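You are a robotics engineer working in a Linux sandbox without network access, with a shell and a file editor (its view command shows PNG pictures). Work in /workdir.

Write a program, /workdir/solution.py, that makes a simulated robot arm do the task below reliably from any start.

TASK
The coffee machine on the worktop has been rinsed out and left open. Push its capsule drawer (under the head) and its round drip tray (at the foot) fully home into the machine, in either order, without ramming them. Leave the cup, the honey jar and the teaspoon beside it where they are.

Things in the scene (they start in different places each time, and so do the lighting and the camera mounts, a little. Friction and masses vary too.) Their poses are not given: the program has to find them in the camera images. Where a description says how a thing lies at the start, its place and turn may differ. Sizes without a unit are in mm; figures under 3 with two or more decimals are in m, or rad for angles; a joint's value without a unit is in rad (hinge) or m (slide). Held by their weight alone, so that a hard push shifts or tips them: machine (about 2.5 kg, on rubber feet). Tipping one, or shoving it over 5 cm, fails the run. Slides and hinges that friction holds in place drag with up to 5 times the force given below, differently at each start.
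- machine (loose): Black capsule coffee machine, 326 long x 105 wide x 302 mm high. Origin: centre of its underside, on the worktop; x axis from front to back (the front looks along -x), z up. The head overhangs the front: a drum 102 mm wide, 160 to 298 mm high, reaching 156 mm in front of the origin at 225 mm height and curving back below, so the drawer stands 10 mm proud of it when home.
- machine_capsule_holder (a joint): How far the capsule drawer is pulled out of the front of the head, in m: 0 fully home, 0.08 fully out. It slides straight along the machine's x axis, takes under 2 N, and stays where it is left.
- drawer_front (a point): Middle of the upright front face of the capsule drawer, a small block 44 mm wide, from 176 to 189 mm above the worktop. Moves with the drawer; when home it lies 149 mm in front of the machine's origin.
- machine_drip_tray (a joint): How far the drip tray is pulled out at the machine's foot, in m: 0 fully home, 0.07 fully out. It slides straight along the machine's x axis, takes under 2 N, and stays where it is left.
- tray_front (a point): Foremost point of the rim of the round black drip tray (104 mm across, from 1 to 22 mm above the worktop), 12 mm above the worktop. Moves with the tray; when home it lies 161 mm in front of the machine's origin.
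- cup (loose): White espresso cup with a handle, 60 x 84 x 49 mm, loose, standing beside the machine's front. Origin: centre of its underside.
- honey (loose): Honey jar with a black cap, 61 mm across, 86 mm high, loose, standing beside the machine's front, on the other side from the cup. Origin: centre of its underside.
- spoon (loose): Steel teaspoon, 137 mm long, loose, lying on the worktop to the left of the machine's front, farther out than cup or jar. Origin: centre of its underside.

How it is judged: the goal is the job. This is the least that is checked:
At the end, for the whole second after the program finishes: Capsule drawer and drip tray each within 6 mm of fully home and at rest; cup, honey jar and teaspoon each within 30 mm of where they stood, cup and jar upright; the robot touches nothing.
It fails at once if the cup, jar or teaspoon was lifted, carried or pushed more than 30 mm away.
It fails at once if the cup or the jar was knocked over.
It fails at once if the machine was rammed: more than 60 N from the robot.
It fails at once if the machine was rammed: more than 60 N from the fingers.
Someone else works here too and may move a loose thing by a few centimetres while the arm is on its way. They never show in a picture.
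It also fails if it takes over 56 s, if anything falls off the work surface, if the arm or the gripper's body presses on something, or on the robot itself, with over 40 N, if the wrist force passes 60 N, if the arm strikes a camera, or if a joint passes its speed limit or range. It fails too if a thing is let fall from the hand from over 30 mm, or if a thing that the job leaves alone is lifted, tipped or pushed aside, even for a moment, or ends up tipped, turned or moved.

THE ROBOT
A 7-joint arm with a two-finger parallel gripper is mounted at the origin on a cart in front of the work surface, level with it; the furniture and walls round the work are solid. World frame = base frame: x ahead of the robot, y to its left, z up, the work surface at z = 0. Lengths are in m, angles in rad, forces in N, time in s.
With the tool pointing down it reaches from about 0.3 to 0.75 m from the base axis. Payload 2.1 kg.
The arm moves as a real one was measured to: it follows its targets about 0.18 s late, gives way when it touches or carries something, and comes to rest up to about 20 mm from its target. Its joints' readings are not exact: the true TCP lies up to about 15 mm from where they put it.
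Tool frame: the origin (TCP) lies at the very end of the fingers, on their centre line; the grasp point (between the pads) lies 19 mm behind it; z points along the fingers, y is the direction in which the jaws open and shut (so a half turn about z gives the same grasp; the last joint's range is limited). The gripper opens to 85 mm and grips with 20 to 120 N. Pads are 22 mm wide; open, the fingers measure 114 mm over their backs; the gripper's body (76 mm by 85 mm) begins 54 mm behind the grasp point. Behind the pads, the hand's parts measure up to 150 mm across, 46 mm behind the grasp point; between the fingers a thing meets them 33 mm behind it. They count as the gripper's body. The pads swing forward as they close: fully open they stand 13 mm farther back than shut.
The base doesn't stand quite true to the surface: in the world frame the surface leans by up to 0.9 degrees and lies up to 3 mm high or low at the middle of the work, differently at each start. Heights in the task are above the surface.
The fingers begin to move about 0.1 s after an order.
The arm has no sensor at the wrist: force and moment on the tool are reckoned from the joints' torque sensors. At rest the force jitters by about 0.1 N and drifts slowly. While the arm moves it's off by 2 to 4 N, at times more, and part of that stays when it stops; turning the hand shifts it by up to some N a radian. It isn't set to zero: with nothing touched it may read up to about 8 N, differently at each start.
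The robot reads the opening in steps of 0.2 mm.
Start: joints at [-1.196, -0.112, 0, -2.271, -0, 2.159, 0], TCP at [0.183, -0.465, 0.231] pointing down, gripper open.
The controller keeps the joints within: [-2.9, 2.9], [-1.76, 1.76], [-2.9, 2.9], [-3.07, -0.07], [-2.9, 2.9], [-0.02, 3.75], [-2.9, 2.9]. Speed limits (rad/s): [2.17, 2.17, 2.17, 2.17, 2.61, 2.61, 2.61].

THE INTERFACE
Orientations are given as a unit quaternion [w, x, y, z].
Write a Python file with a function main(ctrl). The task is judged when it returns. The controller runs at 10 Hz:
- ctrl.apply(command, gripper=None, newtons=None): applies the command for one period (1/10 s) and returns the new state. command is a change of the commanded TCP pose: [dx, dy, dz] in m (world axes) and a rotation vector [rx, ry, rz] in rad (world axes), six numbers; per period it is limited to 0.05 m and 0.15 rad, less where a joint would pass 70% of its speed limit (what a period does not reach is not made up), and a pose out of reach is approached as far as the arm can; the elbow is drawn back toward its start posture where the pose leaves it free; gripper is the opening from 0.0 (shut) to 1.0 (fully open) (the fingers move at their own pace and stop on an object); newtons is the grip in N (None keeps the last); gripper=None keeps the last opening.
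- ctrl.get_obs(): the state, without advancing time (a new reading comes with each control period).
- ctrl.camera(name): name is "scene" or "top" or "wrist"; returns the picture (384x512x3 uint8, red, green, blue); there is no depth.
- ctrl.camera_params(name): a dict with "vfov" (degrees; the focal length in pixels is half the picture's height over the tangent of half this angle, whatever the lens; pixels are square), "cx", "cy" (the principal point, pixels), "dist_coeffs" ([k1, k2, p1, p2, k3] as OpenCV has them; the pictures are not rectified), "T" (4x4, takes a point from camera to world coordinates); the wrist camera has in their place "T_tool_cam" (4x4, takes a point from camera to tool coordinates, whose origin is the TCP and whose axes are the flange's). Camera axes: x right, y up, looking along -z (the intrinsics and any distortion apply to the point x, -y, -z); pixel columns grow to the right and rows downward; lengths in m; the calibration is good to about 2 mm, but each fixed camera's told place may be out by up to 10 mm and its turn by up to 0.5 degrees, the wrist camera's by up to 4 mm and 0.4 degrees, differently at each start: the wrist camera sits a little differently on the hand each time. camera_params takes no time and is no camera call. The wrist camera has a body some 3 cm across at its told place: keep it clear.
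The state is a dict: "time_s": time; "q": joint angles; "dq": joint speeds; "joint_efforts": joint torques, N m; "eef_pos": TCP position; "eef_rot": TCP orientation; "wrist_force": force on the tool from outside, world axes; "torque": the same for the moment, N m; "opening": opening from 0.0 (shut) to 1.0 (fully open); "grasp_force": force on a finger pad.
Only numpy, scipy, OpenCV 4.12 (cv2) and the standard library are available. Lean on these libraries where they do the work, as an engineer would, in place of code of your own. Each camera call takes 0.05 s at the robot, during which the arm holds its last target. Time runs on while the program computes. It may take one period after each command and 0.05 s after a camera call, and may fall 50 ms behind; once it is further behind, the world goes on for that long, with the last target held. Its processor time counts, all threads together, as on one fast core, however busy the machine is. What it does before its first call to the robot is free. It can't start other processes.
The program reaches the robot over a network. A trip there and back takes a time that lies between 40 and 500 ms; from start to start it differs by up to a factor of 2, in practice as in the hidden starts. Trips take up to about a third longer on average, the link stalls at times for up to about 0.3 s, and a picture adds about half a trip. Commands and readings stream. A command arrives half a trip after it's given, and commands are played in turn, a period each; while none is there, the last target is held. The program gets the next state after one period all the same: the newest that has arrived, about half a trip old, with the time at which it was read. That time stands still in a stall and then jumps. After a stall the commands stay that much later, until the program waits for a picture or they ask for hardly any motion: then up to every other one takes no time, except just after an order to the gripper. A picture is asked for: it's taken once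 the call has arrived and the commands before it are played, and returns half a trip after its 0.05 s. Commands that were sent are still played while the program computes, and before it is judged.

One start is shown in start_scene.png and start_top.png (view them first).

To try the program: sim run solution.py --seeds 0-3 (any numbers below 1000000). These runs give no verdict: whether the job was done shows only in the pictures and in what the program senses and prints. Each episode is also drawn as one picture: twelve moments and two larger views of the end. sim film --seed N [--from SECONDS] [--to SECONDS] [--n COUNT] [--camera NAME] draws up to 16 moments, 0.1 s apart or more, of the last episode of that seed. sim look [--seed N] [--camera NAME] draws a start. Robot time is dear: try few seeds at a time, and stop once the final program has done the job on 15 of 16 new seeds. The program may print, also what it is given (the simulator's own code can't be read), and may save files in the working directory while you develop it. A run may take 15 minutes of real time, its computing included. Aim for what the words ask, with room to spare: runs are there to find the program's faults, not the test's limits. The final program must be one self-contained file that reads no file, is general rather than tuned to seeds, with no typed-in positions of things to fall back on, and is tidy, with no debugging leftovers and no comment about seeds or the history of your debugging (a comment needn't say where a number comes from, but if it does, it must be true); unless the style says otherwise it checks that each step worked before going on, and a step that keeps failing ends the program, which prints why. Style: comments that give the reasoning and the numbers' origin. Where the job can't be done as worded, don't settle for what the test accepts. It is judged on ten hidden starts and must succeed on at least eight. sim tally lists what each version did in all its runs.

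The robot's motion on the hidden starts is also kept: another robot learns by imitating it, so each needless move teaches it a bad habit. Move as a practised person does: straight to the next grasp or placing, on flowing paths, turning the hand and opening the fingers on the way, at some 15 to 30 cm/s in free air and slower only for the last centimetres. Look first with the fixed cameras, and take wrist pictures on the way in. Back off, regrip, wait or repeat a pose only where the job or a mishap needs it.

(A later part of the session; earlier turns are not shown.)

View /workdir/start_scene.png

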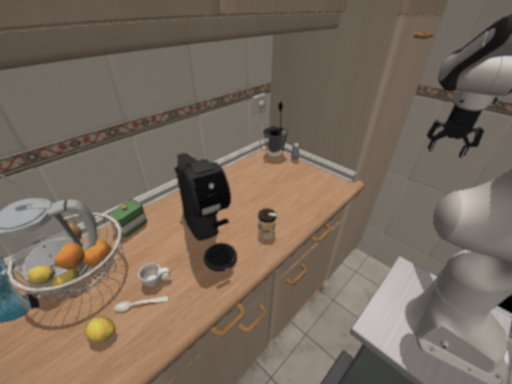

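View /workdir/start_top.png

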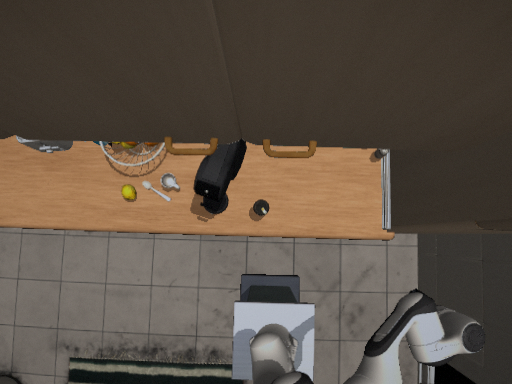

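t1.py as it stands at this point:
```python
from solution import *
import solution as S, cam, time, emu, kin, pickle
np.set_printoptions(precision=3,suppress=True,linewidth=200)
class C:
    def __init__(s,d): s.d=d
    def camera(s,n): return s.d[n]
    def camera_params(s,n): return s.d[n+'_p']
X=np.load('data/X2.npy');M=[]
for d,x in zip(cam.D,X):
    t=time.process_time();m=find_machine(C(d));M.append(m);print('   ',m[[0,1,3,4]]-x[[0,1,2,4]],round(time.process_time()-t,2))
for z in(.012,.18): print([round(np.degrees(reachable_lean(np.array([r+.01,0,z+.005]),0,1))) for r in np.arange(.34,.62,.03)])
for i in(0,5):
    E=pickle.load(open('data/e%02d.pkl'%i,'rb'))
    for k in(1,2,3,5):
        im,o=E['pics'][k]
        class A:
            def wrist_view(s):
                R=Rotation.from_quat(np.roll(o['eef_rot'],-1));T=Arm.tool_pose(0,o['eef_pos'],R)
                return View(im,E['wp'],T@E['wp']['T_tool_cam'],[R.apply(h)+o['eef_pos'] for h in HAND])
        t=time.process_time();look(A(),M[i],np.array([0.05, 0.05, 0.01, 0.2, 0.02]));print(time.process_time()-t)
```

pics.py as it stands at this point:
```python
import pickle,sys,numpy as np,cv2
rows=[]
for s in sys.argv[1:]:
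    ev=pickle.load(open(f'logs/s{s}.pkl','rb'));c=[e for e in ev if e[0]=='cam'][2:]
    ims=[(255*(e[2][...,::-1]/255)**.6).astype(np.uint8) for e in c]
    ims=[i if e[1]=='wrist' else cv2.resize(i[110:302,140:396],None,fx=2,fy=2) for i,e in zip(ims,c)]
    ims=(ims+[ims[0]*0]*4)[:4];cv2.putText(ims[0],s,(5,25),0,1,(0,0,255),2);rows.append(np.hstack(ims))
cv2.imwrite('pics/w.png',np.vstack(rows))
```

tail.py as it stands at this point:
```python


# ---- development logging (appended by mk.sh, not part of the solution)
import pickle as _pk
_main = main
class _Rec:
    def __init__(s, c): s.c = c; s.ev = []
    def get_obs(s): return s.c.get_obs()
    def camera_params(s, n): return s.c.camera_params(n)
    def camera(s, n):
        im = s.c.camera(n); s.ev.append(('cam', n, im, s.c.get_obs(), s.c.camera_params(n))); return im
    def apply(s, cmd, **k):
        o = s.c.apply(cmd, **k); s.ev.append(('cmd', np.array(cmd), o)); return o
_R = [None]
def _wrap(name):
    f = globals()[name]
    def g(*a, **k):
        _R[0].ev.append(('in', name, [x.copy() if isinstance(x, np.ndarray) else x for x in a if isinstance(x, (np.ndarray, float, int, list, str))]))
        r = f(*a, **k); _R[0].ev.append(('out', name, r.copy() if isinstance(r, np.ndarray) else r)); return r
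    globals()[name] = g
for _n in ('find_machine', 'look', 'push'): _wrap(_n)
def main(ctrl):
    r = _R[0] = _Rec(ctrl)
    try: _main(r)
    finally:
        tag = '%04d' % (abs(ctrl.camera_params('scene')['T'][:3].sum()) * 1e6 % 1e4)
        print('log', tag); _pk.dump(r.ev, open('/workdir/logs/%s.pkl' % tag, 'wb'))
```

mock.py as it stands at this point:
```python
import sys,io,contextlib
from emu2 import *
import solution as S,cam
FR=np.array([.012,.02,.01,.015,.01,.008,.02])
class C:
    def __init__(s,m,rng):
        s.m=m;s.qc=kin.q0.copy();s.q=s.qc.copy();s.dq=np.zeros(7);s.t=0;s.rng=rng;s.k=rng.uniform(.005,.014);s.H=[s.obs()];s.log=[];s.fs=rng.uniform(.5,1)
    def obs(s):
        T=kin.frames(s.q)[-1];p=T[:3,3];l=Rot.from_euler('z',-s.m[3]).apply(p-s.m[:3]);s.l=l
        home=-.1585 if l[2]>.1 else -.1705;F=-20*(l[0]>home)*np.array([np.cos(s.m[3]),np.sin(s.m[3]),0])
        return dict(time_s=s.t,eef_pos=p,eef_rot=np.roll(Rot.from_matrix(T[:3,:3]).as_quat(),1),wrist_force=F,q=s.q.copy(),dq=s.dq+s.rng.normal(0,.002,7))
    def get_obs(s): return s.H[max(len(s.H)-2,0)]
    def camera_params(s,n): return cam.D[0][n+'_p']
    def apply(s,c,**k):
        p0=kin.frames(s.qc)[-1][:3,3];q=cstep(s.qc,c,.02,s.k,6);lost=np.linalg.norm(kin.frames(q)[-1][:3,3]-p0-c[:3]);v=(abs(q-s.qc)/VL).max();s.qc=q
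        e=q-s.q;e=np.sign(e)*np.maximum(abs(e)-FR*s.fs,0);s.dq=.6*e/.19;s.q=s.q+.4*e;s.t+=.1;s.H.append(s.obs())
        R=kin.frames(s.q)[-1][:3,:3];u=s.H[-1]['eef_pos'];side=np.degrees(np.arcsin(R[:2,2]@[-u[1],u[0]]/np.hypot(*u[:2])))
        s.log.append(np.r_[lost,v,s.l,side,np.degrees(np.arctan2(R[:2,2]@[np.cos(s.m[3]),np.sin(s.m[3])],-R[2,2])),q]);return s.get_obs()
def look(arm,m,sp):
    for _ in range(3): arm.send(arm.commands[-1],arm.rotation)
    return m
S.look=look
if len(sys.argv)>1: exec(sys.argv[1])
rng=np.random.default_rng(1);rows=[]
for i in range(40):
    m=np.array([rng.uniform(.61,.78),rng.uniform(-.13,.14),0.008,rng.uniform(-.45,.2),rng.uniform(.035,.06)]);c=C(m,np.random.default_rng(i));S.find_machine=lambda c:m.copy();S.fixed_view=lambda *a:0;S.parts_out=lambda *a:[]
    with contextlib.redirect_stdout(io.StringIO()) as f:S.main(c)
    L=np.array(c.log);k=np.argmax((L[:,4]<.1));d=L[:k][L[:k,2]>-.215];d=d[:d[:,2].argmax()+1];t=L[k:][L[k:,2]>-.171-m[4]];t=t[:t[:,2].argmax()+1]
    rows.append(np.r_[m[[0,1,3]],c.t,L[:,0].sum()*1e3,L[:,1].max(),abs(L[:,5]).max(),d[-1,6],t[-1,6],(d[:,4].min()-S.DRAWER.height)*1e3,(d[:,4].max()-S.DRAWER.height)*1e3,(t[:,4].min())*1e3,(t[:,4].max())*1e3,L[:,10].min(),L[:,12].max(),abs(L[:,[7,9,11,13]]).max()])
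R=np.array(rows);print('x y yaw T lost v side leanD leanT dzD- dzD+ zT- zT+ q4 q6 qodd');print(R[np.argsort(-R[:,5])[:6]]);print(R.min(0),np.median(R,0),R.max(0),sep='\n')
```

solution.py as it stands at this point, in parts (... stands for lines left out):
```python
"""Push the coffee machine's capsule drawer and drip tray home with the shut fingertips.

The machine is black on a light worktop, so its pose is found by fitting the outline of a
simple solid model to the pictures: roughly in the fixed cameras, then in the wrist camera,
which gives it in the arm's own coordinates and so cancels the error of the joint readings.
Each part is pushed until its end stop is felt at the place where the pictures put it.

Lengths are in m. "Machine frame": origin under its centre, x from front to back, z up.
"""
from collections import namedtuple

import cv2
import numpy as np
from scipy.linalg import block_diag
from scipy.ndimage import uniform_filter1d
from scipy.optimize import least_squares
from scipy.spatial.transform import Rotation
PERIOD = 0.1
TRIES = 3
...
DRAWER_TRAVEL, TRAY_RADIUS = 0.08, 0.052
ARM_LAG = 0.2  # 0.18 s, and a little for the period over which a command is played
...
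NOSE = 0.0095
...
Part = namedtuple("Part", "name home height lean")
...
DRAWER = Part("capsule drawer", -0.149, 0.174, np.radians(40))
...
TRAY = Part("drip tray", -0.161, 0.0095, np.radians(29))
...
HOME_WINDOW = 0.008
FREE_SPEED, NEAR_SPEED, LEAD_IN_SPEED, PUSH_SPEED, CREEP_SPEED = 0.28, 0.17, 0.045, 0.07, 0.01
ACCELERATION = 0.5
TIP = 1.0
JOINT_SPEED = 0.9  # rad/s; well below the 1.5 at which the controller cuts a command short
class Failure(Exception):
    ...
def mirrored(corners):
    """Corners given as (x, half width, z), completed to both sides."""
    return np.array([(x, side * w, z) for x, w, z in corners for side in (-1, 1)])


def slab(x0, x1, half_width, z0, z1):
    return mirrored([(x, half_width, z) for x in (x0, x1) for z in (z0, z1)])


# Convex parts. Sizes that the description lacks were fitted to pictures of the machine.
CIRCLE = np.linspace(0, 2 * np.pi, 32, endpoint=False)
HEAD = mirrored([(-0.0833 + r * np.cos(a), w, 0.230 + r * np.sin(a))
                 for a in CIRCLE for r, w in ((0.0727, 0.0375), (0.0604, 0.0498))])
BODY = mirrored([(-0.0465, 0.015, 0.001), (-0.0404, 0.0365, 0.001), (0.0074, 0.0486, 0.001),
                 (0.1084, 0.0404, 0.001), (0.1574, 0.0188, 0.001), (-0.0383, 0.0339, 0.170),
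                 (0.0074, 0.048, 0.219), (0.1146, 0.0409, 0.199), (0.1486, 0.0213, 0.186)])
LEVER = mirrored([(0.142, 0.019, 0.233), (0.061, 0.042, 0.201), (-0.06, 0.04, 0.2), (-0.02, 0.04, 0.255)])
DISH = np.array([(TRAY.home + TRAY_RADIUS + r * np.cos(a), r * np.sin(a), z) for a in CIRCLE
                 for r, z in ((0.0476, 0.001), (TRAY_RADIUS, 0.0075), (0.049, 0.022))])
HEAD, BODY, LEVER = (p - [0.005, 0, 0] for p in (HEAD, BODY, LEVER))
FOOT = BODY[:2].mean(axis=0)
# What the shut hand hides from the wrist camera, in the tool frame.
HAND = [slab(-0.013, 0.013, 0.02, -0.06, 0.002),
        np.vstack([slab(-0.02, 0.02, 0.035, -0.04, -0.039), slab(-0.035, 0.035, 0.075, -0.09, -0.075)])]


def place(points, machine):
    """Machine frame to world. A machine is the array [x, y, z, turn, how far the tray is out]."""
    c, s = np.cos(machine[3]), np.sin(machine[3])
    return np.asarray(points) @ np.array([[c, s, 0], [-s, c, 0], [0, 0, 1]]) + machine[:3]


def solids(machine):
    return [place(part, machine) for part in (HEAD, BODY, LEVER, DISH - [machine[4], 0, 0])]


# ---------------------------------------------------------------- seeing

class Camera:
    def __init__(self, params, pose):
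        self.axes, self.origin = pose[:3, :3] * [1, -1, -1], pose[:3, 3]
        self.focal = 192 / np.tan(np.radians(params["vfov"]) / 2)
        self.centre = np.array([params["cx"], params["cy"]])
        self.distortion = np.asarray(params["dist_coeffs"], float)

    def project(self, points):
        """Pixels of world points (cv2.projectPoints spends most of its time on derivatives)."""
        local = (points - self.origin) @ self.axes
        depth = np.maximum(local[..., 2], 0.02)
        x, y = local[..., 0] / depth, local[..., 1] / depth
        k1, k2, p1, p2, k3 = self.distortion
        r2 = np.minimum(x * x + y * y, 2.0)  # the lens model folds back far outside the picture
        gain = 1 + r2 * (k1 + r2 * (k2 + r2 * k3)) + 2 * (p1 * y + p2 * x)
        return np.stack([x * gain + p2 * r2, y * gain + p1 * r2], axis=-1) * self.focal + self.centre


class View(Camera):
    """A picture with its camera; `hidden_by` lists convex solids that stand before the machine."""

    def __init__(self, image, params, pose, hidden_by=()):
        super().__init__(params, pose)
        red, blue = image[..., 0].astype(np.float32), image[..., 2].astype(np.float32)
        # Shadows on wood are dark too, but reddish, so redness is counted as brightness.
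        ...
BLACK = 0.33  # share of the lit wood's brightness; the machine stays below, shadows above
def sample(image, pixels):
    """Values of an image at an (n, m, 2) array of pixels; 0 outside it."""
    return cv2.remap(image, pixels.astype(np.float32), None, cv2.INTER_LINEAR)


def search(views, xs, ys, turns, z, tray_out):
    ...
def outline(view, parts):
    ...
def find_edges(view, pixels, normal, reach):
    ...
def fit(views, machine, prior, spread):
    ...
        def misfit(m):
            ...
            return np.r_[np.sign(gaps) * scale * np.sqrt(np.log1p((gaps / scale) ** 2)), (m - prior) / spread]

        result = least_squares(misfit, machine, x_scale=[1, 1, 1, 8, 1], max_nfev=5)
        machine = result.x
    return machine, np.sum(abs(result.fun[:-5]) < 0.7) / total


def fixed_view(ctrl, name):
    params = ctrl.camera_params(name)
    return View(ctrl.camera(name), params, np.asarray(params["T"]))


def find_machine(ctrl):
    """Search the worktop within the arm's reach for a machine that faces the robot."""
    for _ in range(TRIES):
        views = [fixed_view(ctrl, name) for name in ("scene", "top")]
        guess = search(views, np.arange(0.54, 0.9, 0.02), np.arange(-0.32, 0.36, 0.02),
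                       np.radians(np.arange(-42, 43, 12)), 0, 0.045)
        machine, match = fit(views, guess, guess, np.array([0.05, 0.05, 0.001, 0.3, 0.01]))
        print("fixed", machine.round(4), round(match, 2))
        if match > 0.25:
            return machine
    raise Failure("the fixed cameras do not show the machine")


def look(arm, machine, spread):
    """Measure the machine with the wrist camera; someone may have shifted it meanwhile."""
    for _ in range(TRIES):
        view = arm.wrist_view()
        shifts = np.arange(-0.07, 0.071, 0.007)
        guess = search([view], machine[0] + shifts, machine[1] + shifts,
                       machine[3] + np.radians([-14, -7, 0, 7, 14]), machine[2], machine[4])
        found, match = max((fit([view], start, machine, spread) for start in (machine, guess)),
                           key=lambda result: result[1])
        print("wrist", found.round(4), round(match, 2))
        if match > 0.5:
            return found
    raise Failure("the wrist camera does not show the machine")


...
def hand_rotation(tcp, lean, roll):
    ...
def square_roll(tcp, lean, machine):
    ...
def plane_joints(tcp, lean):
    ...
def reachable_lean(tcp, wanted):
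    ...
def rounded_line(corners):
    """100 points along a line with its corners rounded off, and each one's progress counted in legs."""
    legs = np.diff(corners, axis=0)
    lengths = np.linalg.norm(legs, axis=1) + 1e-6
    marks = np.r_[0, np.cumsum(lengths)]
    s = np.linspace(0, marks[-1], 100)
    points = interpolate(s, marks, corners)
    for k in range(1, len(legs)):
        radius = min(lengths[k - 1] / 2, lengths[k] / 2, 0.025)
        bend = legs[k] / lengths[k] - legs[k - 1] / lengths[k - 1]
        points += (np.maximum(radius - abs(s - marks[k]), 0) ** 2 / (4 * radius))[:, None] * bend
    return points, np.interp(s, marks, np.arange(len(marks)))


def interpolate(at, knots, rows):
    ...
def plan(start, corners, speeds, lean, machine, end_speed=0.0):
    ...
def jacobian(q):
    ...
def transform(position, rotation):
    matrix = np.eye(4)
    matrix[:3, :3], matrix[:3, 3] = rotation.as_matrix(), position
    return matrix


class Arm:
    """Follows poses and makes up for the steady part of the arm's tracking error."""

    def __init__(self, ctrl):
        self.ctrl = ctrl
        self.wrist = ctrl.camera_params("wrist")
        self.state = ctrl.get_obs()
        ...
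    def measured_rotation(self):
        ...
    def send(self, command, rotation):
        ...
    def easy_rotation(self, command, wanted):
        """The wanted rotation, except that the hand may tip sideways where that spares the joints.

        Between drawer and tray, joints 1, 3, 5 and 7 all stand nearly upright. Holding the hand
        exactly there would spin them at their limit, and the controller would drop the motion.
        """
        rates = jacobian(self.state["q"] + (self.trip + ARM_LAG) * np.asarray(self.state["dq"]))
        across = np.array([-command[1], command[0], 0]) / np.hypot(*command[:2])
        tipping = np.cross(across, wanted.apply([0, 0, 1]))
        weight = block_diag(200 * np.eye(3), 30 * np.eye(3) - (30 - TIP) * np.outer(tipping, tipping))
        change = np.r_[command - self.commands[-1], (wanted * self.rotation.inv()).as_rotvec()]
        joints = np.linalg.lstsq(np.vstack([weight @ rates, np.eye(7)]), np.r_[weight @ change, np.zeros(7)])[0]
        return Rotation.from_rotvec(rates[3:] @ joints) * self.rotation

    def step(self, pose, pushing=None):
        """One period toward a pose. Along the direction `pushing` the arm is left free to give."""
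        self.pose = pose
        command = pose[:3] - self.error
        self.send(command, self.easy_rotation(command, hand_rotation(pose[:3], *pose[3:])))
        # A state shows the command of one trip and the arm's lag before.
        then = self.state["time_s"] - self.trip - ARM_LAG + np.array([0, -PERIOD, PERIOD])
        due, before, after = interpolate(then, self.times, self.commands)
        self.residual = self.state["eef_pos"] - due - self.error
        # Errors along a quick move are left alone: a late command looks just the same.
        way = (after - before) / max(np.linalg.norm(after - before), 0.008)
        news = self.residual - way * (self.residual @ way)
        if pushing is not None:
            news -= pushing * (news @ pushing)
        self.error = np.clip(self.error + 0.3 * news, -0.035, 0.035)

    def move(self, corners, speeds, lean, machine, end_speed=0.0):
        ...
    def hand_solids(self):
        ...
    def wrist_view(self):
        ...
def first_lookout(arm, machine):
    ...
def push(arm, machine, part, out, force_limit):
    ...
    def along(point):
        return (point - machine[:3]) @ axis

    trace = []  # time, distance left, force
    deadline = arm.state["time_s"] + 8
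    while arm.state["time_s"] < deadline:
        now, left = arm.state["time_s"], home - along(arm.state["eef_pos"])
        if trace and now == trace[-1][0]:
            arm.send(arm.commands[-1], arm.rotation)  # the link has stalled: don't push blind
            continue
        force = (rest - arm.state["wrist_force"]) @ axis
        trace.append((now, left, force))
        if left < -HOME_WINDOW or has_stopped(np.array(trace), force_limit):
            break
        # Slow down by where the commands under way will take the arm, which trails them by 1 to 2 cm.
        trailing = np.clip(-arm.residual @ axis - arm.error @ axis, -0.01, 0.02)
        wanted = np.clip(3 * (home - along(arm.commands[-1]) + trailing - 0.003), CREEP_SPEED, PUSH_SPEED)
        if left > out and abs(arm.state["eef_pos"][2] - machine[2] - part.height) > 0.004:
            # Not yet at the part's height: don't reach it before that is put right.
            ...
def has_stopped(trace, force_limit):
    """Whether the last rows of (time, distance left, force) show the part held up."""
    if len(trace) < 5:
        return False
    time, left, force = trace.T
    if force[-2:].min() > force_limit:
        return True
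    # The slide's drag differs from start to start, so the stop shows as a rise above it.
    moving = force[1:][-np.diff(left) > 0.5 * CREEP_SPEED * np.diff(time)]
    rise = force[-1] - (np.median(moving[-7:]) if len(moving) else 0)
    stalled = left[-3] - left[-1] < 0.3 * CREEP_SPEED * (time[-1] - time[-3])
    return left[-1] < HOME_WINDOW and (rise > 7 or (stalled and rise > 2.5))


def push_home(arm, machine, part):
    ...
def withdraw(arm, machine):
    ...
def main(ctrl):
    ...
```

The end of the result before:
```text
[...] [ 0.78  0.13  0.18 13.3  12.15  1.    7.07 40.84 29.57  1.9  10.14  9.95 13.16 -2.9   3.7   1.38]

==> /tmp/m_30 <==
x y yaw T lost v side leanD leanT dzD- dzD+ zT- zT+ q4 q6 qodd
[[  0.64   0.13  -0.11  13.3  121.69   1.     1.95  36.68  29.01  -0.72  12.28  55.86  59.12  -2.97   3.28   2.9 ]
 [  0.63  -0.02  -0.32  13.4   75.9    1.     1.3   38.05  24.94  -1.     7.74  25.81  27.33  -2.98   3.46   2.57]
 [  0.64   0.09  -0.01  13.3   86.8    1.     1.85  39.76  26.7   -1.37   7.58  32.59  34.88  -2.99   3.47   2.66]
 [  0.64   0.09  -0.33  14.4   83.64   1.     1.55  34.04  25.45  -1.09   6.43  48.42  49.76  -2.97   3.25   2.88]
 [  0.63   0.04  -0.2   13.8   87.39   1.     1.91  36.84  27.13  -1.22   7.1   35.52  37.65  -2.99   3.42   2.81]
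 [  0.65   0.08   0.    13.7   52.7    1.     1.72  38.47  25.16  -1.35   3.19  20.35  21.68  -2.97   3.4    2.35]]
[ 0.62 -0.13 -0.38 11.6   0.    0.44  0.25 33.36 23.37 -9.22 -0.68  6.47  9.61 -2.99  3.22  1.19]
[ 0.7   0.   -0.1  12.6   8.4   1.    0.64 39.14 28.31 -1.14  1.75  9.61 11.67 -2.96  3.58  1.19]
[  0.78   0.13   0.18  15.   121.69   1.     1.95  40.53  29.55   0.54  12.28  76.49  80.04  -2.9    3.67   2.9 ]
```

```bash
cd /workdir; python3 - <<'E'
s=open('solution.py').read()
s=s.replace("TIP = 1.0\n","").replace("(30 - TIP)","28.5").replace("q6 < 3.63","q6 < 3.6")
s=s.replace('''def fixed_view(ctrl, name):
    params = ctrl.camera_params(name)
    return View(ctrl.camera(name), params, np.asarray(params["T"]))
''','''def fixed_view(ctrl, name):
    params = ctrl.camera_params(name)
    return View(ctrl.camera(name), params, np.asarray(params["T"]))


def parts_out(view, machine):
    """The parts that the scene camera shows still out. It resolves about a centimetre."""
    start = np.r_[machine[:2], 0, machine[3], 0]
    seen, match = fit([view], start, start, np.array([0.05, 0.05, 0.001, 0.05, 0.05]))
    # A drawer that is out shows as a thin black bar with lighter ground above and below it.
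    bars = np.array([[(DRAWER.home - out, y, z) for y in (-0.016, -0.008, 0)]
                     for out in np.arange(0.01, DRAWER_TRAVEL, 0.003) for z in (0.178, 0.183, 0.188)])
    pixels = view.project(place(bars, seen))
    below, bar, above = (sample(view.bright, pixels + [0, rows]) for rows in (4, 0, -4))
    contrast = (np.minimum(above, below) - bar) * (bar < BLACK)
    print("  check", seen.round(4), round(match, 2), contrast.min(axis=1).max().round(2))
    return [part for part, out in ((DRAWER, contrast.min(axis=1).max() > 0.1), (TRAY, seen[4] > 0.012)) if out]
''')
s=s.replace("p - [0.005, 0, 0]","p - [0.0035, 0, 0]").replace("trailing - 0.003","trailing - 0.006").replace("rise > 7","rise > 6")
open('solution.py','w').write(s)
E
cat > t4.py <<'E'
from solution import *
import pickle,cam,sys
np.set_printoptions(suppress=True)
V=lambda e:View(e[2],e[4],e[4]['T'])
for s in sys.argv[1:]:
    ev=pickle.load(open(f'logs/s{s}.pkl','rb'));c=[e for e in ev if e[0]=='cam' and e[1]=='scene'];m=[e[2] for e in ev if e[:2]==('out','look')][-1]
    print(s);[print('     ',[p.name for p in parts_out(V(e),m)]) for e in c]
E
python3 t4.py 0 1 2 3
```

```text
0
  check [ 0.6247 -0.1173 -0.0002 -0.2384  0.0418] 0.82 0.71
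      ['capsule drawer', 'drip tray']
  check [ 0.6265 -0.1192 -0.0001 -0.2362  0.0009] 0.63 -0.0
      []
1
  check [ 0.7491  0.1025 -0.0004 -0.1318  0.0396] 0.77 0.79
      ['capsule drawer', 'drip tray']
  check [ 0.7501  0.1019 -0.0003 -0.1325 -0.0005] 0.78 -0.0
      []
2
  check [ 0.7056  0.0105 -0.0002  0.0858  0.047 ] 0.79 0.66
      ['capsule drawer', 'drip tray']
  check [ 0.7062  0.0103 -0.0002  0.0892  0.0004] 0.74 -0.0
      []
3
  check [ 0.708   0.0281 -0.0001 -0.2398  0.0463] 0.85 0.8
      ['capsule drawer', 'drip tray']
  check [ 0.7064  0.0292 -0.0001 -0.2386 -0.0012] 0.8 -0.0
      []
```

```bash
cd /workdir; cat > solution.py <<'E'
"""Push the coffee machine's capsule drawer and drip tray home with the shut fingertips.

The machine is black on a light worktop, so it is found by fitting the outline of a simple solid
model to the pictures. The fixed cameras give its rough place and how far each part is out. A wrist
picture on the way to each part gives its place in the arm's own coordinates, which cancels the
error of the joint readings and catches a machine that someone has shifted. Each part is pushed
until its end stop is felt where the picture put it, and a last picture checks both.

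Lengths are in m. The machine frame has its origin under the centre, x from front to back, z up.
A `machine` is the array [x, y, z, turn about z, how far the tray is out].
"""
from collections import namedtuple

import cv2
import numpy as np
from scipy.linalg import block_diag
from scipy.ndimage import uniform_filter1d
from scipy.optimize import least_squares
from scipy.spatial.transform import Rotation

PERIOD = 0.1
TRIES = 3

# From the task's description.
DRAWER_TRAVEL, TRAY_RADIUS = 0.08, 0.052
ARM_LAG = 0.2  # 0.18 s, and a little for the period over which a command is played

# The hand leans, so the 22 mm wide fingertips lead with their upper edge, this far before the TCP.
NOSE = 0.0095
# `home` is the x of a part's front when it is home; the heights are the TCP's, for the wrist picture
# and for the push. The leans keep the gripper's body and the wrist clear of the overhanging head.
Part = namedtuple("Part", "name home look_height height lean")
# The leading edge, 7 mm above the TCP, meets the drawer's face (176 to 189 mm) just below its middle:
# too low, the fingers' flank still catches it; too high, they would ride over it.
DRAWER = Part("capsule drawer", -0.149, 0.21, 0.174, np.radians(40))
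# The tips' edges lie 5 mm above and below the TCP: one below the rim (22 mm), one off the worktop.
TRAY = Part("drip tray", -0.161, 0.16, 0.0095, np.radians(29))
# The pictures place home to within about 4 mm, so a stop felt within twice that is the end stop.
HOME_WINDOW = 0.008

FREE_SPEED, NEAR_SPEED, LEAD_IN_SPEED, PUSH_SPEED = 0.28, 0.17, 0.05, 0.07
# A stop is answered about 0.3 s late, and the arm's stiffness is up to 3 N/mm: this stays near 10 N.
CREEP_SPEED = 0.01
ACCELERATION = 0.5
JOINT_SPEED = 0.9  # rad/s; well below the 1.5 at which the controller cuts a command short

BLACK = 0.33  # share of the lit wood's brightness; the machine stays below it, shadows above


class Failure(Exception):
    """A step keeps failing."""


# ---------------------------------------------------------------- the machine's shape

def mirrored(corners):
    """Corners given as (x, half width, z), completed to both sides."""
    return np.array([(x, side * w, z) for x, w, z in corners for side in (-1, 1)])


def slab(x0, x1, half_width, z0, z1):
    return mirrored([(x, half_width, z) for x in (x0, x1) for z in (z0, z1)])


# Convex solids. Their sizes were fitted to pictures of the machine, starting from the description,
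# and their x was set by where the end stops are felt.
CIRCLE = np.linspace(0, 2 * np.pi, 32, endpoint=False)
HEAD = mirrored([(-0.0868 + r * np.cos(a), w, 0.230 + r * np.sin(a))
                 for a in CIRCLE for r, w in ((0.0727, 0.0375), (0.0604, 0.0498))])
BODY = mirrored([(-0.0500, 0.0150, 0.001), (-0.0439, 0.0365, 0.001), (0.0039, 0.0486, 0.001),
                 (0.1049, 0.0404, 0.001), (0.1539, 0.0188, 0.001), (-0.0418, 0.0339, 0.170),
                 (0.0039, 0.0480, 0.219), (0.1111, 0.0409, 0.199), (0.1451, 0.0213, 0.186)])
LEVER = mirrored([(0.138, 0.019, 0.233), (0.057, 0.042, 0.201), (-0.063, 0.04, 0.2), (-0.023, 0.04, 0.255)])
DISH = np.array([(TRAY.home + TRAY_RADIUS + r * np.cos(a), r * np.sin(a), z) for a in CIRCLE
                 for r, z in ((0.0476, 0.001), (TRAY_RADIUS, 0.0075), (0.049, 0.022))])
# What the shut hand hides from the wrist camera, in the tool frame: fingers and knuckles.
HAND = [slab(-0.013, 0.013, 0.02, -0.06, 0.002),
        np.vstack([slab(-0.02, 0.02, 0.035, -0.04, -0.039), slab(-0.035, 0.035, 0.075, -0.09, -0.075)])]


def place(points, machine):
    """Machine frame to world."""
    c, s = np.cos(machine[3]), np.sin(machine[3])
    return np.asarray(points) @ np.array([[c, s, 0], [-s, c, 0], [0, 0, 1]]) + machine[:3]


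def solids(machine):
    return [place(solid, machine) for solid in (HEAD, BODY, LEVER, DISH - [machine[4], 0, 0])]


# ---------------------------------------------------------------- seeing

class View:
    """A picture with its camera; `hidden_by` lists convex solids that stand before the machine."""

    def __init__(self, image, params, pose, hidden_by=()):
        self.axes, self.origin = pose[:3, :3] * [1, -1, -1], pose[:3, 3]
        self.focal = len(image) / 2 / np.tan(np.radians(params["vfov"]) / 2)
        self.centre = np.array([params["cx"], params["cy"]])
        self.distortion = np.asarray(params["dist_coeffs"], float)

        red, blue = image[..., 0].astype(np.float32), image[..., 2].astype(np.float32)
        # Shadows on wood are dark too, but reddish, so redness is counted as brightness.
        bright = red + np.maximum(red - blue, 0)
        wood = bright[red > 1.25 * blue]
        self.bright = bright / max(float(np.percentile(wood, 85)) if wood.size else 0, 100)
        self.free = np.ones(bright.shape, np.float32)
        for solid in hidden_by:
            cv2.fillConvexPoly(self.free, cv2.convexHull(self.project(solid).astype(np.int32)), 0)
        self.black = np.clip((BLACK - self.bright) / 0.05, -1, 1) * self.free

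    def project(self, points):
        """Pixels of world points; cv2.projectPoints would also work out derivatives for each."""
        local = (points - self.origin) @ self.axes
        depth = np.maximum(local[..., 2], 0.02)
        x, y = local[..., 0] / depth, local[..., 1] / depth
        k1, k2, p1, p2, k3 = self.distortion
        r2 = np.minimum(x * x + y * y, 2.0)  # the lens model folds back far outside the picture
        gain = 1 + r2 * (k1 + r2 * (k2 + r2 * k3)) + 2 * (p1 * y + p2 * x)
        return np.stack([x * gain + p2 * r2, y * gain + p1 * r2], axis=-1) * self.focal + self.centre


def fixed_view(ctrl, name):
    params = ctrl.camera_params(name)
    return View(ctrl.camera(name), params, np.asarray(params["T"]))


def sample(image, pixels):
    """Values of an image at an (n, m, 2) array of pixels; 0 outside it."""
    return cv2.remap(image, pixels.astype(np.float32), None, cv2.INTER_LINEAR)


def search(views, xs, ys, z, turns, tray_outs):
    """The best machine on a grid: black inside the model, not black just round it."""
    rim = np.c_[np.cos(CIRCLE[::2]), np.sin(CIRCLE[::2]), np.zeros(16)]
    trunk = mirrored([(x, 0.025, h) for x in (-0.035, 0.04) for h in (0.012, 0.04, 0.08, 0.13)])
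    beside = mirrored([(-0.05, 0.068, h) for h in (0, 0.04, 0.08)] + [(-0.13, 0.08, 0.25)])
    grid = np.array([(x, y, z) for x in xs for y in ys])
    candidates = []
    for tray_out in tray_outs:
        centre = np.array([TRAY.home + TRAY_RADIUS - tray_out, 0, 0.012])
        inside = np.vstack([centre + 0.038 * rim, HEAD[::9] * [0.9, 0.8, 0.97], trunk])
        outside = np.vstack([centre + 0.072 * rim[3:14], beside])
        signs = np.r_[np.ones(len(inside)), -np.ones(len(outside))]
        for turn in turns:
            points = grid[:, None] + place(np.vstack([inside, outside]), [0, 0, 0, turn])
            scores = sum(sample(view.black, view.project(points)) @ signs for view in views)
            candidates.append((scores.max(), *grid[scores.argmax()], turn, tray_out))
    return np.array(max(candidates)[1:])


def outline(view, machine):
    """Points 3 pixels apart on the model's visible outline.

    Returns a matrix that mixes the solids' stacked corners into these points, and their outward normals.
    """
    pixels = [view.project(solid).astype(np.float32) for solid in solids(machine)]
    corners, mixes, normals = np.vstack(pixels), [], []
    covered = np.zeros_like(view.free)
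    for first, own in zip(np.cumsum([0] + [len(p) for p in pixels]), pixels):
        a = first + cv2.convexHull(own, returnPoints=False)[:, 0]
        b = np.roll(a, -1)
        cv2.fillConvexPoly(covered, np.round(corners[a]).astype(np.int32), 1)
        side = corners[b] - corners[a]
        length = np.linalg.norm(side, axis=1)
        ends = np.cumsum(length)
        along = np.arange(1.5, ends[-1], 3)
        k = np.searchsorted(ends, along)
        share = (ends[k] - along) / length[k]
        mix = np.zeros((len(k), len(corners)))
        mix[np.arange(len(k)), a[k]], mix[np.arange(len(k)), b[k]] = share, 1 - share
        mixes.append(mix)
        normals.append(side[k, ::-1] * [1, -1] / length[k, None])
    mix, normal = np.vstack(mixes), np.vstack(normals)
    beyond = (mix @ corners + 2.5 * normal)[None]
    seen = (sample(covered, beyond)[0] < 0.5) & (sample(view.free, beyond)[0] > 0.99)
    return mix[seen], normal[seen]


def find_edges(view, pixels, normal, reach):
    """Along each normal, the step from black to bright within `reach` pixels, and whether there is one."""
    offsets = np.arange(-reach - 2, reach + 2.25, 0.5)
    profile = sample(view.bright, pixels[:, None] + normal[:, None] * offsets[:, None])
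    inner, outer, offsets = profile[:, :-8], profile[:, 8:], offsets[4:-4]
    rise = np.maximum(profile[:, 5:-3] - profile[:, 3:-5], 0)
    # Relative contrast, so that the edge against a shadow counts as much as one against lit wood.
    score = rise / (inner + outer + 0.1) * (inner < BLACK) * (outer > inner + 0.1)
    score *= np.exp(-0.5 * (offsets / reach) ** 2)
    weight = rise ** 2 * (abs(offsets - offsets[score.argmax(axis=1), None]) <= 1.5) + 1e-12
    return pixels + normal * (weight @ offsets / weight.sum(axis=1))[:, None], score.max(axis=1) > 0.05


def fit(view, machine, prior, spread):
    """Fit the outline to the edges, starting at `machine` and drawn weakly to prior +- spread.

    Returns the machine and the share of its outline that then lies on an edge.
    """
    for reach in (12, 8, 5, 3, 2):
        mix, normal = outline(view, machine)
        if len(mix) < 25:
            return machine, 0.0
        edge, found = find_edges(view, view.project(mix @ np.vstack(solids(machine))), normal, reach)
        mix, normal, edge, scale = mix[found], normal[found], edge[found], reach / 4

        def misfit(m):
            gaps = ((view.project(mix @ np.vstack(solids(m))) - edge) * normal).sum(axis=1)
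            # Cauchy loss on the edges only: stray ones must lose their pull, the prior must not.
            return np.r_[np.sign(gaps) * scale * np.sqrt(np.log1p((gaps / scale) ** 2)), (m - prior) / spread]

        result = least_squares(misfit, machine, x_scale=[1, 1, 1, 8, 1], max_nfev=5)
        machine = result.x
    return machine, np.sum(abs(result.fun[:-5]) < 0.7) / len(found)


def measure_drawer(view, machine):
    """How far the drawer is out, or None if it does not stand out from the black machine.

    In the scene picture it shows as a thin black bar with lighter ground above and below it.
    """
    fronts = np.array([(DRAWER.home - out, 0, z)
                       for out in np.arange(0.01, DRAWER_TRAVEL + 0.005, 0.002) for z in (0.181, 0.184)])
    # Only the far half is used: the near half may have the machine's body behind it.
    pixels = view.project(place(fronts[:, None] + [(0, y, 0) for y in (-0.016, -0.008, 0)], machine))
    below, bar, above = (sample(view.bright, pixels + [0, rows]) for rows in (4, 0, -4))
    contrast = ((np.minimum(above, below) - bar) * (bar < BLACK)).min(axis=1)
    return DRAWER.home - fronts[contrast.argmax(), 0] if contrast.max() > 0.1 else None


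def survey(ctrl, near=None):
    """The machine, and how far its drawer is out, from the fixed cameras.

    Without `near`, searches the worktop within the arm's reach for a machine that faces the robot.
    """
    for _ in range(TRIES):
        scene = fixed_view(ctrl, "scene")
        if near is None:
            guess = search([scene, fixed_view(ctrl, "top")], np.arange(0.54, 0.9, 0.02),
                           np.arange(-0.32, 0.36, 0.02), 0, np.radians(np.arange(-42, 43, 12)), [0.045])
        else:
            shifts = np.arange(-0.06, 0.061, 0.01)
            guess = search([scene], near[0] + shifts, near[1] + shifts, 0, [near[3]], [0, 0.025, 0.05])
        # Only the scene camera sees the gap between tray and foot. Fitting to it alone also keeps
        # the errors of the camera mounts out of that gap.
        fits = []
        for turn in (0, 0.15, -0.15):
            fits.append(fit(scene, guess + [0, 0, 0, turn, 0], guess, np.array([0.05, 0.05, 0.001, 0.3, 0.05])))
            if fits[-1][1] > 0.7:
                break
        machine, match = max(fits, key=lambda result: result[1])
        if match > 0.4:
            return machine, measure_drawer(scene, machine)
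    raise Failure("the fixed cameras do not show the machine")


def look(arm, machine):
    """Measure the machine with the wrist camera, allowing for someone having shifted it by up to 7 cm."""
    shifts = np.arange(-0.07, 0.071, 0.007)
    # The tray's extension is held close: it is all that gives x when the fingers hide the foot.
    spread = np.array([0.05, 0.05, 0.01, 0.05, 0.002])
    for _ in range(TRIES):
        view = arm.wrist_view()
        guess = search([view], machine[0] + shifts, machine[1] + shifts, machine[2],
                       machine[3] + np.radians([-14, -7, 0, 7, 14]), [machine[4]])
        fits = []
        for start in (guess, machine):
            fits.append(fit(view, start, machine, spread))
            if fits[-1][1] > 0.85:
                break
        found, match = max(fits, key=lambda result: result[1])
        if match > 0.55:
            return found
    raise Failure("the wrist camera does not show the machine")


# ---------------------------------------------------------------- moving
# A pose is the array [x, y, z, lean, roll] of the TCP. The link sizes are those of a Franka Panda,
# with the TCP 0.281 beyond the wrist's last link.

def hand_rotation(pose):
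    """Fingers pointing down and, by the lean, away from the base; then rolled about themselves.

    Leaning this way keeps the arm in one upright plane; any other way swings the elbow far round.
    """
    return Rotation.from_euler("ZYZ", [np.arctan2(pose[1], pose[0]), np.pi - pose[3], np.pi + pose[4]])


def square_roll(tcp, lean, machine):
    """The roll that sets the hand's broad side square to the machine's axis."""
    skew = np.arctan2(tcp[1], tcp[0]) - machine[3]
    return np.arctan2(np.sin(skew), np.cos(skew) * np.cos(lean))


def plane_joints(tcp, lean):
    """Joints 2, 4 and 6 of the arm in its upright plane."""
    out = np.hypot(tcp[0], tcp[1]) - 0.281 * np.sin(lean) - 0.088 * np.cos(lean)  # shoulder to wrist
    up = tcp[2] + 0.281 * np.cos(lean) - 0.088 * np.sin(lean) - 0.333
    upper, fore, span = np.hypot(0.316, 0.0825), np.hypot(0.384, 0.0825), np.hypot(out, up)
    elbow = np.arccos(np.clip((upper ** 2 + fore ** 2 - span ** 2) / (2 * upper * fore), -1, 1))
    shoulder = np.arccos(np.clip((upper ** 2 + span ** 2 - fore ** 2) / (2 * upper * span), -1, 1))
    q2 = np.arctan2(out, up) - shoulder - np.arctan2(0.0825, 0.316)
    q4 = elbow - np.pi - np.arctan2(0.0825, 0.316) - np.arctan2(0.0825, 0.384)
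    return np.array([q2, q4, lean + q2 - q4])


def reachable_lean(tcp, wanted):
    """The largest lean up to `wanted` that keeps joints 4 and 6 over 0.1 rad inside their ranges."""
    leans = np.linspace(wanted, 0, 300)
    _, q4, q6 = plane_joints(tcp, leans)
    fits = (q4 > -2.96) & (q6 < 3.6)
    return leans[fits.argmax()] if fits.any() else 0.0


def jacobian(q):
    """The TCP's velocity and the hand's spin per joint."""
    # Modified Denavit-Hartenberg table: a, d, and the twist in quarter turns.
    table = np.array([(0, 0.333, 0), (0, 0, -1), (0, 0.316, 1), (0.0825, 0, 1),
                      (-0.0825, 0.384, -1), (0, 0, 1), (0.088, 0, 1)])
    turns = Rotation.from_euler("XZ", np.c_[table[:, 2] * np.pi / 2, q]).as_matrix()
    frame, origin, axes, origins = np.eye(3), np.zeros(3), [], []
    for (a, d, _), turn in zip(table, turns):
        origin = origin + frame @ ([a, 0, 0] + d * turn[:, 2])
        frame = frame @ turn
        axes.append(frame[:, 2])
        origins.append(origin)
    tcp = origin + 0.281 * frame[:, 2]
    return np.c_[np.cross(axes, tcp - np.array(origins)), axes].T


def interpolate(at, knots, rows):
    return np.column_stack([np.interp(at, knots, column) for column in np.transpose(rows)])


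def rounded_line(corners):
    """100 points along a line with its corners rounded off, and each one's progress counted in legs."""
    legs = np.diff(corners, axis=0)
    lengths = np.linalg.norm(legs, axis=1) + 1e-6
    marks = np.r_[0, np.cumsum(lengths)]
    s = np.linspace(0, marks[-1], 100)
    points = interpolate(s, marks, corners)
    for k in range(1, len(legs)):
        radius = min(lengths[k - 1], lengths[k], 0.025)
        bend = legs[k] / lengths[k] - legs[k - 1] / lengths[k - 1]
        points += (np.maximum(radius - abs(s - marks[k]), 0) ** 2 / (4 * radius))[:, None] * bend
    return points, np.interp(s, marks, np.arange(len(marks)))


def plan(start, corners, speeds, lean, machine, end_speed):
    """Poses, one a period, from `start` through corners given in the machine frame.

    `speeds` has each leg's top speed. The hand turns to its new attitude during the first leg.
    """
    points, progress = rounded_line(np.vstack([start[:3], place(corners, machine)]))
    blend = np.minimum(progress, 1)
    leans = [reachable_lean(p, start[3] + b * (lean - start[3])) for p, b in zip(points, blend)]
    leans = uniform_filter1d(leans, 7, mode="nearest")
    rolls = start[4] + blend * (square_roll(points.T, leans, machine) - start[4])

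    ds = np.linalg.norm(np.diff(points, axis=0), axis=1) + 1e-9
    s = np.r_[0, np.cumsum(ds)]
    joint_rate = abs(np.gradient(plane_joints(points.T, leans), s, axis=1)).max(axis=0)
    limit = np.minimum(np.take(speeds, progress.astype(int), mode="clip"), JOINT_SPEED / (joint_rate + 1e-6))
    limit[0], limit[-1] = 0, end_speed
    speed = np.sqrt((limit ** 2 + 2 * ACCELERATION * abs(s[:, None] - s)).min(axis=1))
    time = np.r_[0, np.cumsum(2 * ds / (speed[1:] + speed[:-1]))]
    ticks = np.linspace(0, time[-1], int(np.ceil(time[-1] / PERIOD)) + 1)[1:]
    return interpolate(ticks, time, np.c_[points, leans, rolls])


class Arm:
    """Follows poses and makes up for the steady part of the arm's tracking error."""

    def __init__(self, ctrl):
        self.ctrl = ctrl
        self.state = ctrl.get_obs()
        self.pose = np.r_[self.state["eef_pos"], 0, 0]  # the hand starts upright and unrolled
        self.rotation = self.measured_rotation()
        self.times, self.commands = [self.state["time_s"] - PERIOD], [self.pose[:3]]
        self.trip = 0.1  # a first guess at the network's round trip; each wrist picture measures it
        self.error = np.zeros(3)     # the tracking error that the commands make up for
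        self.trailing = np.zeros(3)  # the whole of it, as last seen

    def measured_rotation(self):
        return Rotation.from_quat(np.roll(self.state["eef_rot"], -1))

    def send(self, command, rotation):
        change = np.r_[command - self.commands[-1], (rotation * self.rotation.inv()).as_rotvec()]
        self.times.append(max(self.times[-1] + PERIOD, self.state["time_s"]))
        self.commands.append(command)
        self.rotation = rotation
        self.state = self.ctrl.apply(change, gripper=0.0, newtons=40)

    def hold(self):
        self.send(self.commands[-1], self.rotation)

    def easy_rotation(self, command, wanted):
        """The wanted rotation, except that the hand may tip sideways where that spares the joints.

        Between drawer and tray, joints 1, 3, 5 and 7 all stand nearly upright. Holding the hand
        exactly there would spin them at their limit, and the controller would drop the motion.
        """
        rates = jacobian(self.state["q"] + (self.trip + ARM_LAG) * np.asarray(self.state["dq"]))
        across = np.array([-command[1], command[0], 0]) / np.hypot(*command[:2])
        tipping = np.cross(across, wanted.apply([0, 0, 1]))
        # Costs against one radian of joint motion: 200 a metre, 30 a radian of turn, 1.5 for tipping.
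        weight = block_diag(200 * np.eye(3), 30 * np.eye(3) - (30 - 1.5) * np.outer(tipping, tipping))
        change = np.r_[command - self.commands[-1], (wanted * self.rotation.inv()).as_rotvec()]
        joints = np.linalg.lstsq(np.vstack([weight @ rates, np.eye(7)]),
                                 np.r_[weight @ change, np.zeros(7)], rcond=None)[0]
        return Rotation.from_rotvec(rates[3:] @ joints) * self.rotation

    def step(self, pose, pushing=None):
        """One period toward a pose. Along the direction `pushing` the arm is left free to give."""
        self.pose = pose
        command = pose[:3] - self.error
        self.send(command, self.easy_rotation(command, hand_rotation(pose)))
        # A state shows the command of one trip and the arm's lag before.
        then = self.state["time_s"] - self.trip - ARM_LAG + np.array([0, -PERIOD, PERIOD])
        due, before, after = interpolate(then, self.times, self.commands)
        self.trailing = self.state["eef_pos"] - due
        news = self.trailing - self.error
        # Errors along a quick move are left alone: a late command looks just the same.
        way = (after - before) / max(np.linalg.norm(after - before), 0.008)
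        news -= way * (news @ way)
        if pushing is not None:
            news -= pushing * (news @ pushing)
        self.error = np.clip(self.error + 0.3 * news, -0.035, 0.035)

    def move(self, corners, speeds, lean, machine, end_speed=0.0):
        for pose in plan(self.pose, corners, speeds, lean, machine, end_speed):
            self.step(pose)

    def wrist_view(self):
        # The picture and the next state are of different moments, so the arm must have caught up.
        for _ in range(3):
            self.hold()
        params, asked = self.ctrl.camera_params("wrist"), self.state["time_s"]
        image = self.ctrl.camera("wrist")
        self.state = self.ctrl.get_obs()
        # The call takes 0.05 s and one and a half trips. Averaging tempers a stall in it.
        self.trip = (self.trip + np.clip((self.state["time_s"] - asked - 0.05) / 1.5, 0.04, 0.5)) / 2
        tool = np.eye(4)
        tool[:3, :3], tool[:3, 3] = self.measured_rotation().as_matrix(), self.state["eef_pos"]
        hand = [solid @ tool[:3, :3].T + tool[:3, 3] for solid in HAND]
        return View(image, params, tool @ params["T_tool_cam"], hand)


# ---------------------------------------------------------------- the job

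def approach(arm, machine, part, out):
    """Go to a spot before and above a part, from which the wrist camera sees the tray."""
    spot = [part.home - NOSE - out - 0.045, 0, part.look_height]
    height = arm.pose[2] - machine[2]
    if np.linalg.norm(arm.pose[:2] - place(spot, machine)[:2]) > 0.2:
        arm.move([spot], [FREE_SPEED], part.lean, machine)
    elif part is DRAWER and height < DRAWER.height:
        # From below, get out from under the drawer before rising.
        arm.move([[spot[0], 0, height + 0.01], spot], [NEAR_SPEED] * 2, part.lean, machine)
    else:
        # The larger lean lets the camera see past the fingers to the machine's foot.
        arm.move([spot], [NEAR_SPEED], DRAWER.lean, machine)


def has_stopped(trace, force_limit):
    """Whether the last rows of (time, distance left, force) show the part held up."""
    if len(trace) < 5:
        return False
    time, left, force = np.transpose(trace)
    if force[-2:].min() > force_limit:
        return True
    # The slide's drag differs from start to start, so the stop shows as a rise above it.
    # The force reading wanders by up to 2 N during a push.
    drag = force[1:][-np.diff(left) > 0.5 * CREEP_SPEED * np.diff(time)]
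    rise = force[-1] - (np.median(drag[-7:]) if len(drag) else 0)
    stalled = left[-3] - left[-1] < 0.3 * CREEP_SPEED * (time[-1] - time[-3])
    return left[-1] < HOME_WINDOW and (rise > 6 or (stalled and rise > 2.5))


def push(arm, machine, part, out, force_limit):
    """Come down before a part and push until it stops. Returns how far from home that was."""
    axis = place([1, 0, 0], machine) - machine[:3]
    home = part.home - NOSE
    at_rest = np.array(arm.state["wrist_force"])
    x, speed = home - out - 0.015, LEAD_IN_SPEED
    arm.move([[x - 0.02, 0, part.height], [x, 0, part.height]], [NEAR_SPEED, PUSH_SPEED], part.lean, machine, speed)

    trace = []
    deadline = arm.state["time_s"] + 8
    while arm.state["time_s"] < deadline:
        now, tcp = arm.state["time_s"], arm.state["eef_pos"] - machine[:3]
        if trace and now == trace[-1][0]:
            arm.hold()  # the link has stalled: don't push blind
            continue
        left = home - tcp @ axis
        trace.append((now, left, (at_rest - arm.state["wrist_force"]) @ axis))
        if left < -HOME_WINDOW or has_stopped(trace, force_limit):
            break
        # Be down to a creep 6 mm before home, going by where the commands under way will take the arm.
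        bound_for = (arm.commands[-1] - machine[:3]) @ axis + np.clip(arm.trailing @ axis, -0.02, 0.01)
        wanted = np.clip(3 * (home - 0.006 - bound_for), CREEP_SPEED, PUSH_SPEED)
        if left > out and abs(tcp[2] - part.height) > 0.004:
            # Not yet at the part's height: don't reach it before that is put right.
            wanted = min(wanted, max(2.5 * (left - out - 0.008), CREEP_SPEED))
        speed = min(wanted, speed + ACCELERATION * PERIOD / 2)
        x += speed * PERIOD
        target = place([x, 0, part.height], machine)
        lean = reachable_lean(target, part.lean)
        arm.step(np.r_[target, lean, square_roll(target, lean, machine)], pushing=axis)
    # The next move starts with the command back where the arm is, which takes the force off at once.
    arm.pose[:3] -= axis * ((arm.commands[-1] - arm.state["eef_pos"]) @ axis)
    return left


def withdraw(arm, machine):
    """Draw the fingers 5 cm back and a little up, clear of the machine and of the scene camera's sight."""
    here = Rotation.from_euler("z", -machine[3]).apply(arm.pose[:3] - machine[:3])
    arm.move([here + [-0.05, 0, 0.025]], [NEAR_SPEED], arm.pose[3], machine)


def close_machine(ctrl):
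    machine, drawer_out = survey(ctrl)
    arm = Arm(ctrl)
    # The drawer goes first: the hand arrives at its height, and then has room over the tray.
    pending, pushes = [DRAWER, TRAY], {DRAWER: 0, TRAY: 0}
    while pending:
        part = pending[0]
        if pushes[part] == TRIES:
            raise Failure(f"the {part.name} is still not home after {TRIES} pushes")
        out = machine[4] if part is TRAY else drawer_out or DRAWER_TRAVEL
        approach(arm, machine, part, out)
        machine = look(arm, machine)
        # 11 N can already slide the machine, but a stiff slide takes up to 10 N: so start gently.
        left = push(arm, machine, part, out, force_limit=10 + 4 * pushes[part])
        pushes[part] += 1
        print(f"{part.name}: stopped with {1000 * left:.1f} mm left to where the picture put its home")
        felt_home = abs(left) < HOME_WINDOW
        if felt_home:
            pending.remove(part)
        if not (felt_home and pending):
            withdraw(arm, machine)
            seen, drawer_out = survey(ctrl, near=machine)
            machine = np.r_[seen[:2], machine[2], seen[3:]]
            seen_out = {DRAWER: drawer_out is not None, TRAY: seen[4] > 0.005}
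            pending = [p for p in (DRAWER, TRAY) if p in pending or seen_out[p]]
    print(f"Both parts are home; the last picture puts the tray {1000 * machine[4]:.1f} mm out")


def main(ctrl):
    try:
        close_machine(ctrl)
    except Failure as reason:
        print("Stopped:", reason)
E
python3 - <<'E'
s=open('tail.py').read()
s=s.replace("('find_machine', 'look', 'push')","('survey', 'look', 'push')").replace("r.copy() if isinstance(r, np.ndarray) else r)","r.copy() if isinstance(r, np.ndarray) else r[0].copy() if name=='survey' else r)")
s=s.replace("); return r\n","); print('  ', name, np.round(r[0], 4).tolist(), r[1]) if name=='survey' else print('  ', name, np.round(r, 4).tolist()) if name=='look' else 0; return r\n")
open('tail.py','w').write(s)
s=open('mock.py').read()
s=s.replace("S.find_machine=lambda c:m.copy();S.fixed_view=lambda *a:0;S.parts_out=lambda *a:[]","S.survey=lambda c,near=None:(m.copy(),.05) if near is None else (m*[1,1,1,1,0],None)").replace("look(arm,m,sp)","look(arm,m)")
open('mock.py','w').write(s)
E
cat > t1.py <<'E'
from solution import *
import solution as S, cam, time
np.set_printoptions(precision=3,suppress=True,linewidth=200)
class C:
    def __init__(s,d): s.d=d
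    def camera(s,n): return s.d[n]
    def camera_params(s,n): return s.d[n+'_p']
f=S.fit
def g(*a):
    r=f(*a);print('   fit',a[1],r[0],round(r[1],2));return r
S.fit=g
for d in cam.D:
    t=time.process_time();print(survey(C(d)),round(time.process_time()-t,2))
E
export OMP_NUM_THREADS=1 OPENBLAS_NUM_THREADS=1; python3 t1.py; python3 mock.py
```

```text
   fit [ 0.76   0.1    0.    -0.105  0.045] [ 0.749  0.103 -0.    -0.133  0.04 ] 0.76
(array([ 0.749,  0.103, -0.   , -0.133,  0.04 ]), np.float64(0.03)) 0.13
   fit [ 0.64  -0.1    0.    -0.105  0.045] [ 0.625 -0.117 -0.    -0.239  0.042] 0.82
(array([ 0.625, -0.117, -0.   , -0.239,  0.042]), np.float64(0.027999999999999997)) 0.1
   fit [0.72  0.    0.    0.105 0.045] [ 0.705  0.011 -0.     0.084  0.047] 0.78
(array([ 0.705,  0.011, -0.   ,  0.084,  0.047]), np.float64(0.036000000000000004)) 0.1
   fit [ 0.74   0.12   0.    -0.314  0.045] [ 0.742  0.109 -0.    -0.373  0.042] 0.86
(array([ 0.742,  0.109, -0.   , -0.373,  0.042]), np.float64(0.04400000000000001)) 0.1
   fit [ 0.66   0.06   0.    -0.105  0.045] [ 0.675  0.043 -0.    -0.177  0.056] 0.82
(array([ 0.675,  0.043, -0.   , -0.177,  0.056]), np.float64(0.023999999999999994)) 0.11
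   fit [ 0.7    0.04   0.    -0.105  0.045] [ 0.708  0.028 -0.    -0.239  0.046] 0.85
(array([ 0.708,  0.028, -0.   , -0.239,  0.046]), np.float64(0.04600000000000001)) 0.1
   fit [ 0.66   0.06   0.    -0.314  0.045] [ 0.652  0.083  0.    -0.18   0.032] 0.88
(array([ 0.652,  0.083,  0.   , -0.18 ,  0.032]), np.float64(0.048000000000000015)) 0.1
   fit [ 0.68   0.08   0.    -0.105  0.045] [ 0.665  0.076 -0.    -0.135  0.047] 0.85
(array([ 0.665,  0.076, -0.   , -0.135,  0.047]), np.float64(0.038000000000000006)) 0.1
   fit [ 0.68   0.04   0.    -0.314  0.045] [ 0.685  0.042 -0.    -0.258  0.044] 0.87
(array([ 0.685,  0.042, -0.   , -0.258,  0.044]), np.float64(0.04200000000000001)) 0.1
   fit [ 0.74   0.04   0.    -0.105  0.045] [ 0.742  0.051 -0.    -0.013  0.05 ] 0.83
(array([ 0.742,  0.051, -0.   , -0.013,  0.05 ]), np.float64(0.032)) 0.1
   fit [ 0.68   0.06   0.    -0.105  0.045] [ 0.692  0.047 -0.    -0.193  0.048] 0.79
(array([ 0.692,  0.047, -0.   , -0.193,  0.048]), np.float64(0.021999999999999992)) 0.1
   fit [ 0.72   0.02   0.    -0.105  0.045] [ 0.717  0.009 -0.    -0.213  0.043] 0.84
(array([ 0.717,  0.009, -0.   , -0.213,  0.043]), np.float64(0.048000000000000015)) 0.1
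x y yaw T lost v side leanD leanT dzD- dzD+ zT- zT+ q4 q6 qodd
[[ 0.64  0.09 -0.01 13.3   0.26  0.9   5.04 40.04 28.21 -5.44  0.74  6.93 10.26 -2.99  3.67  1.19]
 [ 0.63  0.04 -0.2  12.7   0.24  0.64  4.78 38.94 26.89 -2.49  2.04  7.41 10.   -2.98  3.68  1.19]
 [ 0.62  0.   -0.31 12.4   0.19  0.6   4.38 37.59 26.04 -2.9   1.09  8.12 10.68 -2.97  3.67  1.19]
 [ 0.64  0.09 -0.33 12.4   0.01  0.59  6.76 37.37 25.24 -0.34  2.77  9.85 11.12 -2.97  3.64  1.19]
 [ 0.67  0.08 -0.25 12.7   0.    0.57  6.21 38.51 26.64 -0.25  1.07  9.83 12.19 -2.97  3.63  1.19]
 [ 0.7   0.08 -0.26 12.5   0.    0.56  5.48 38.27 26.41  0.18  1.48  9.66 11.53 -2.96  3.63  1.19]]
[ 0.62 -0.13 -0.38 11.6   0.    0.42  1.94 33.83 23.47 -8.17  0.06  6.93  9.6  -2.99  3.52  1.19]
[ 0.7   0.   -0.1  12.4   0.    0.53  4.   39.81 28.72 -0.31  1.23  9.58 11.19 -2.97  3.62  1.19]
[ 0.78  0.13  0.18 13.3   0.91  0.9   7.47 40.57 29.58  0.24  3.02  9.97 13.19 -2.88  3.68  1.19]
```

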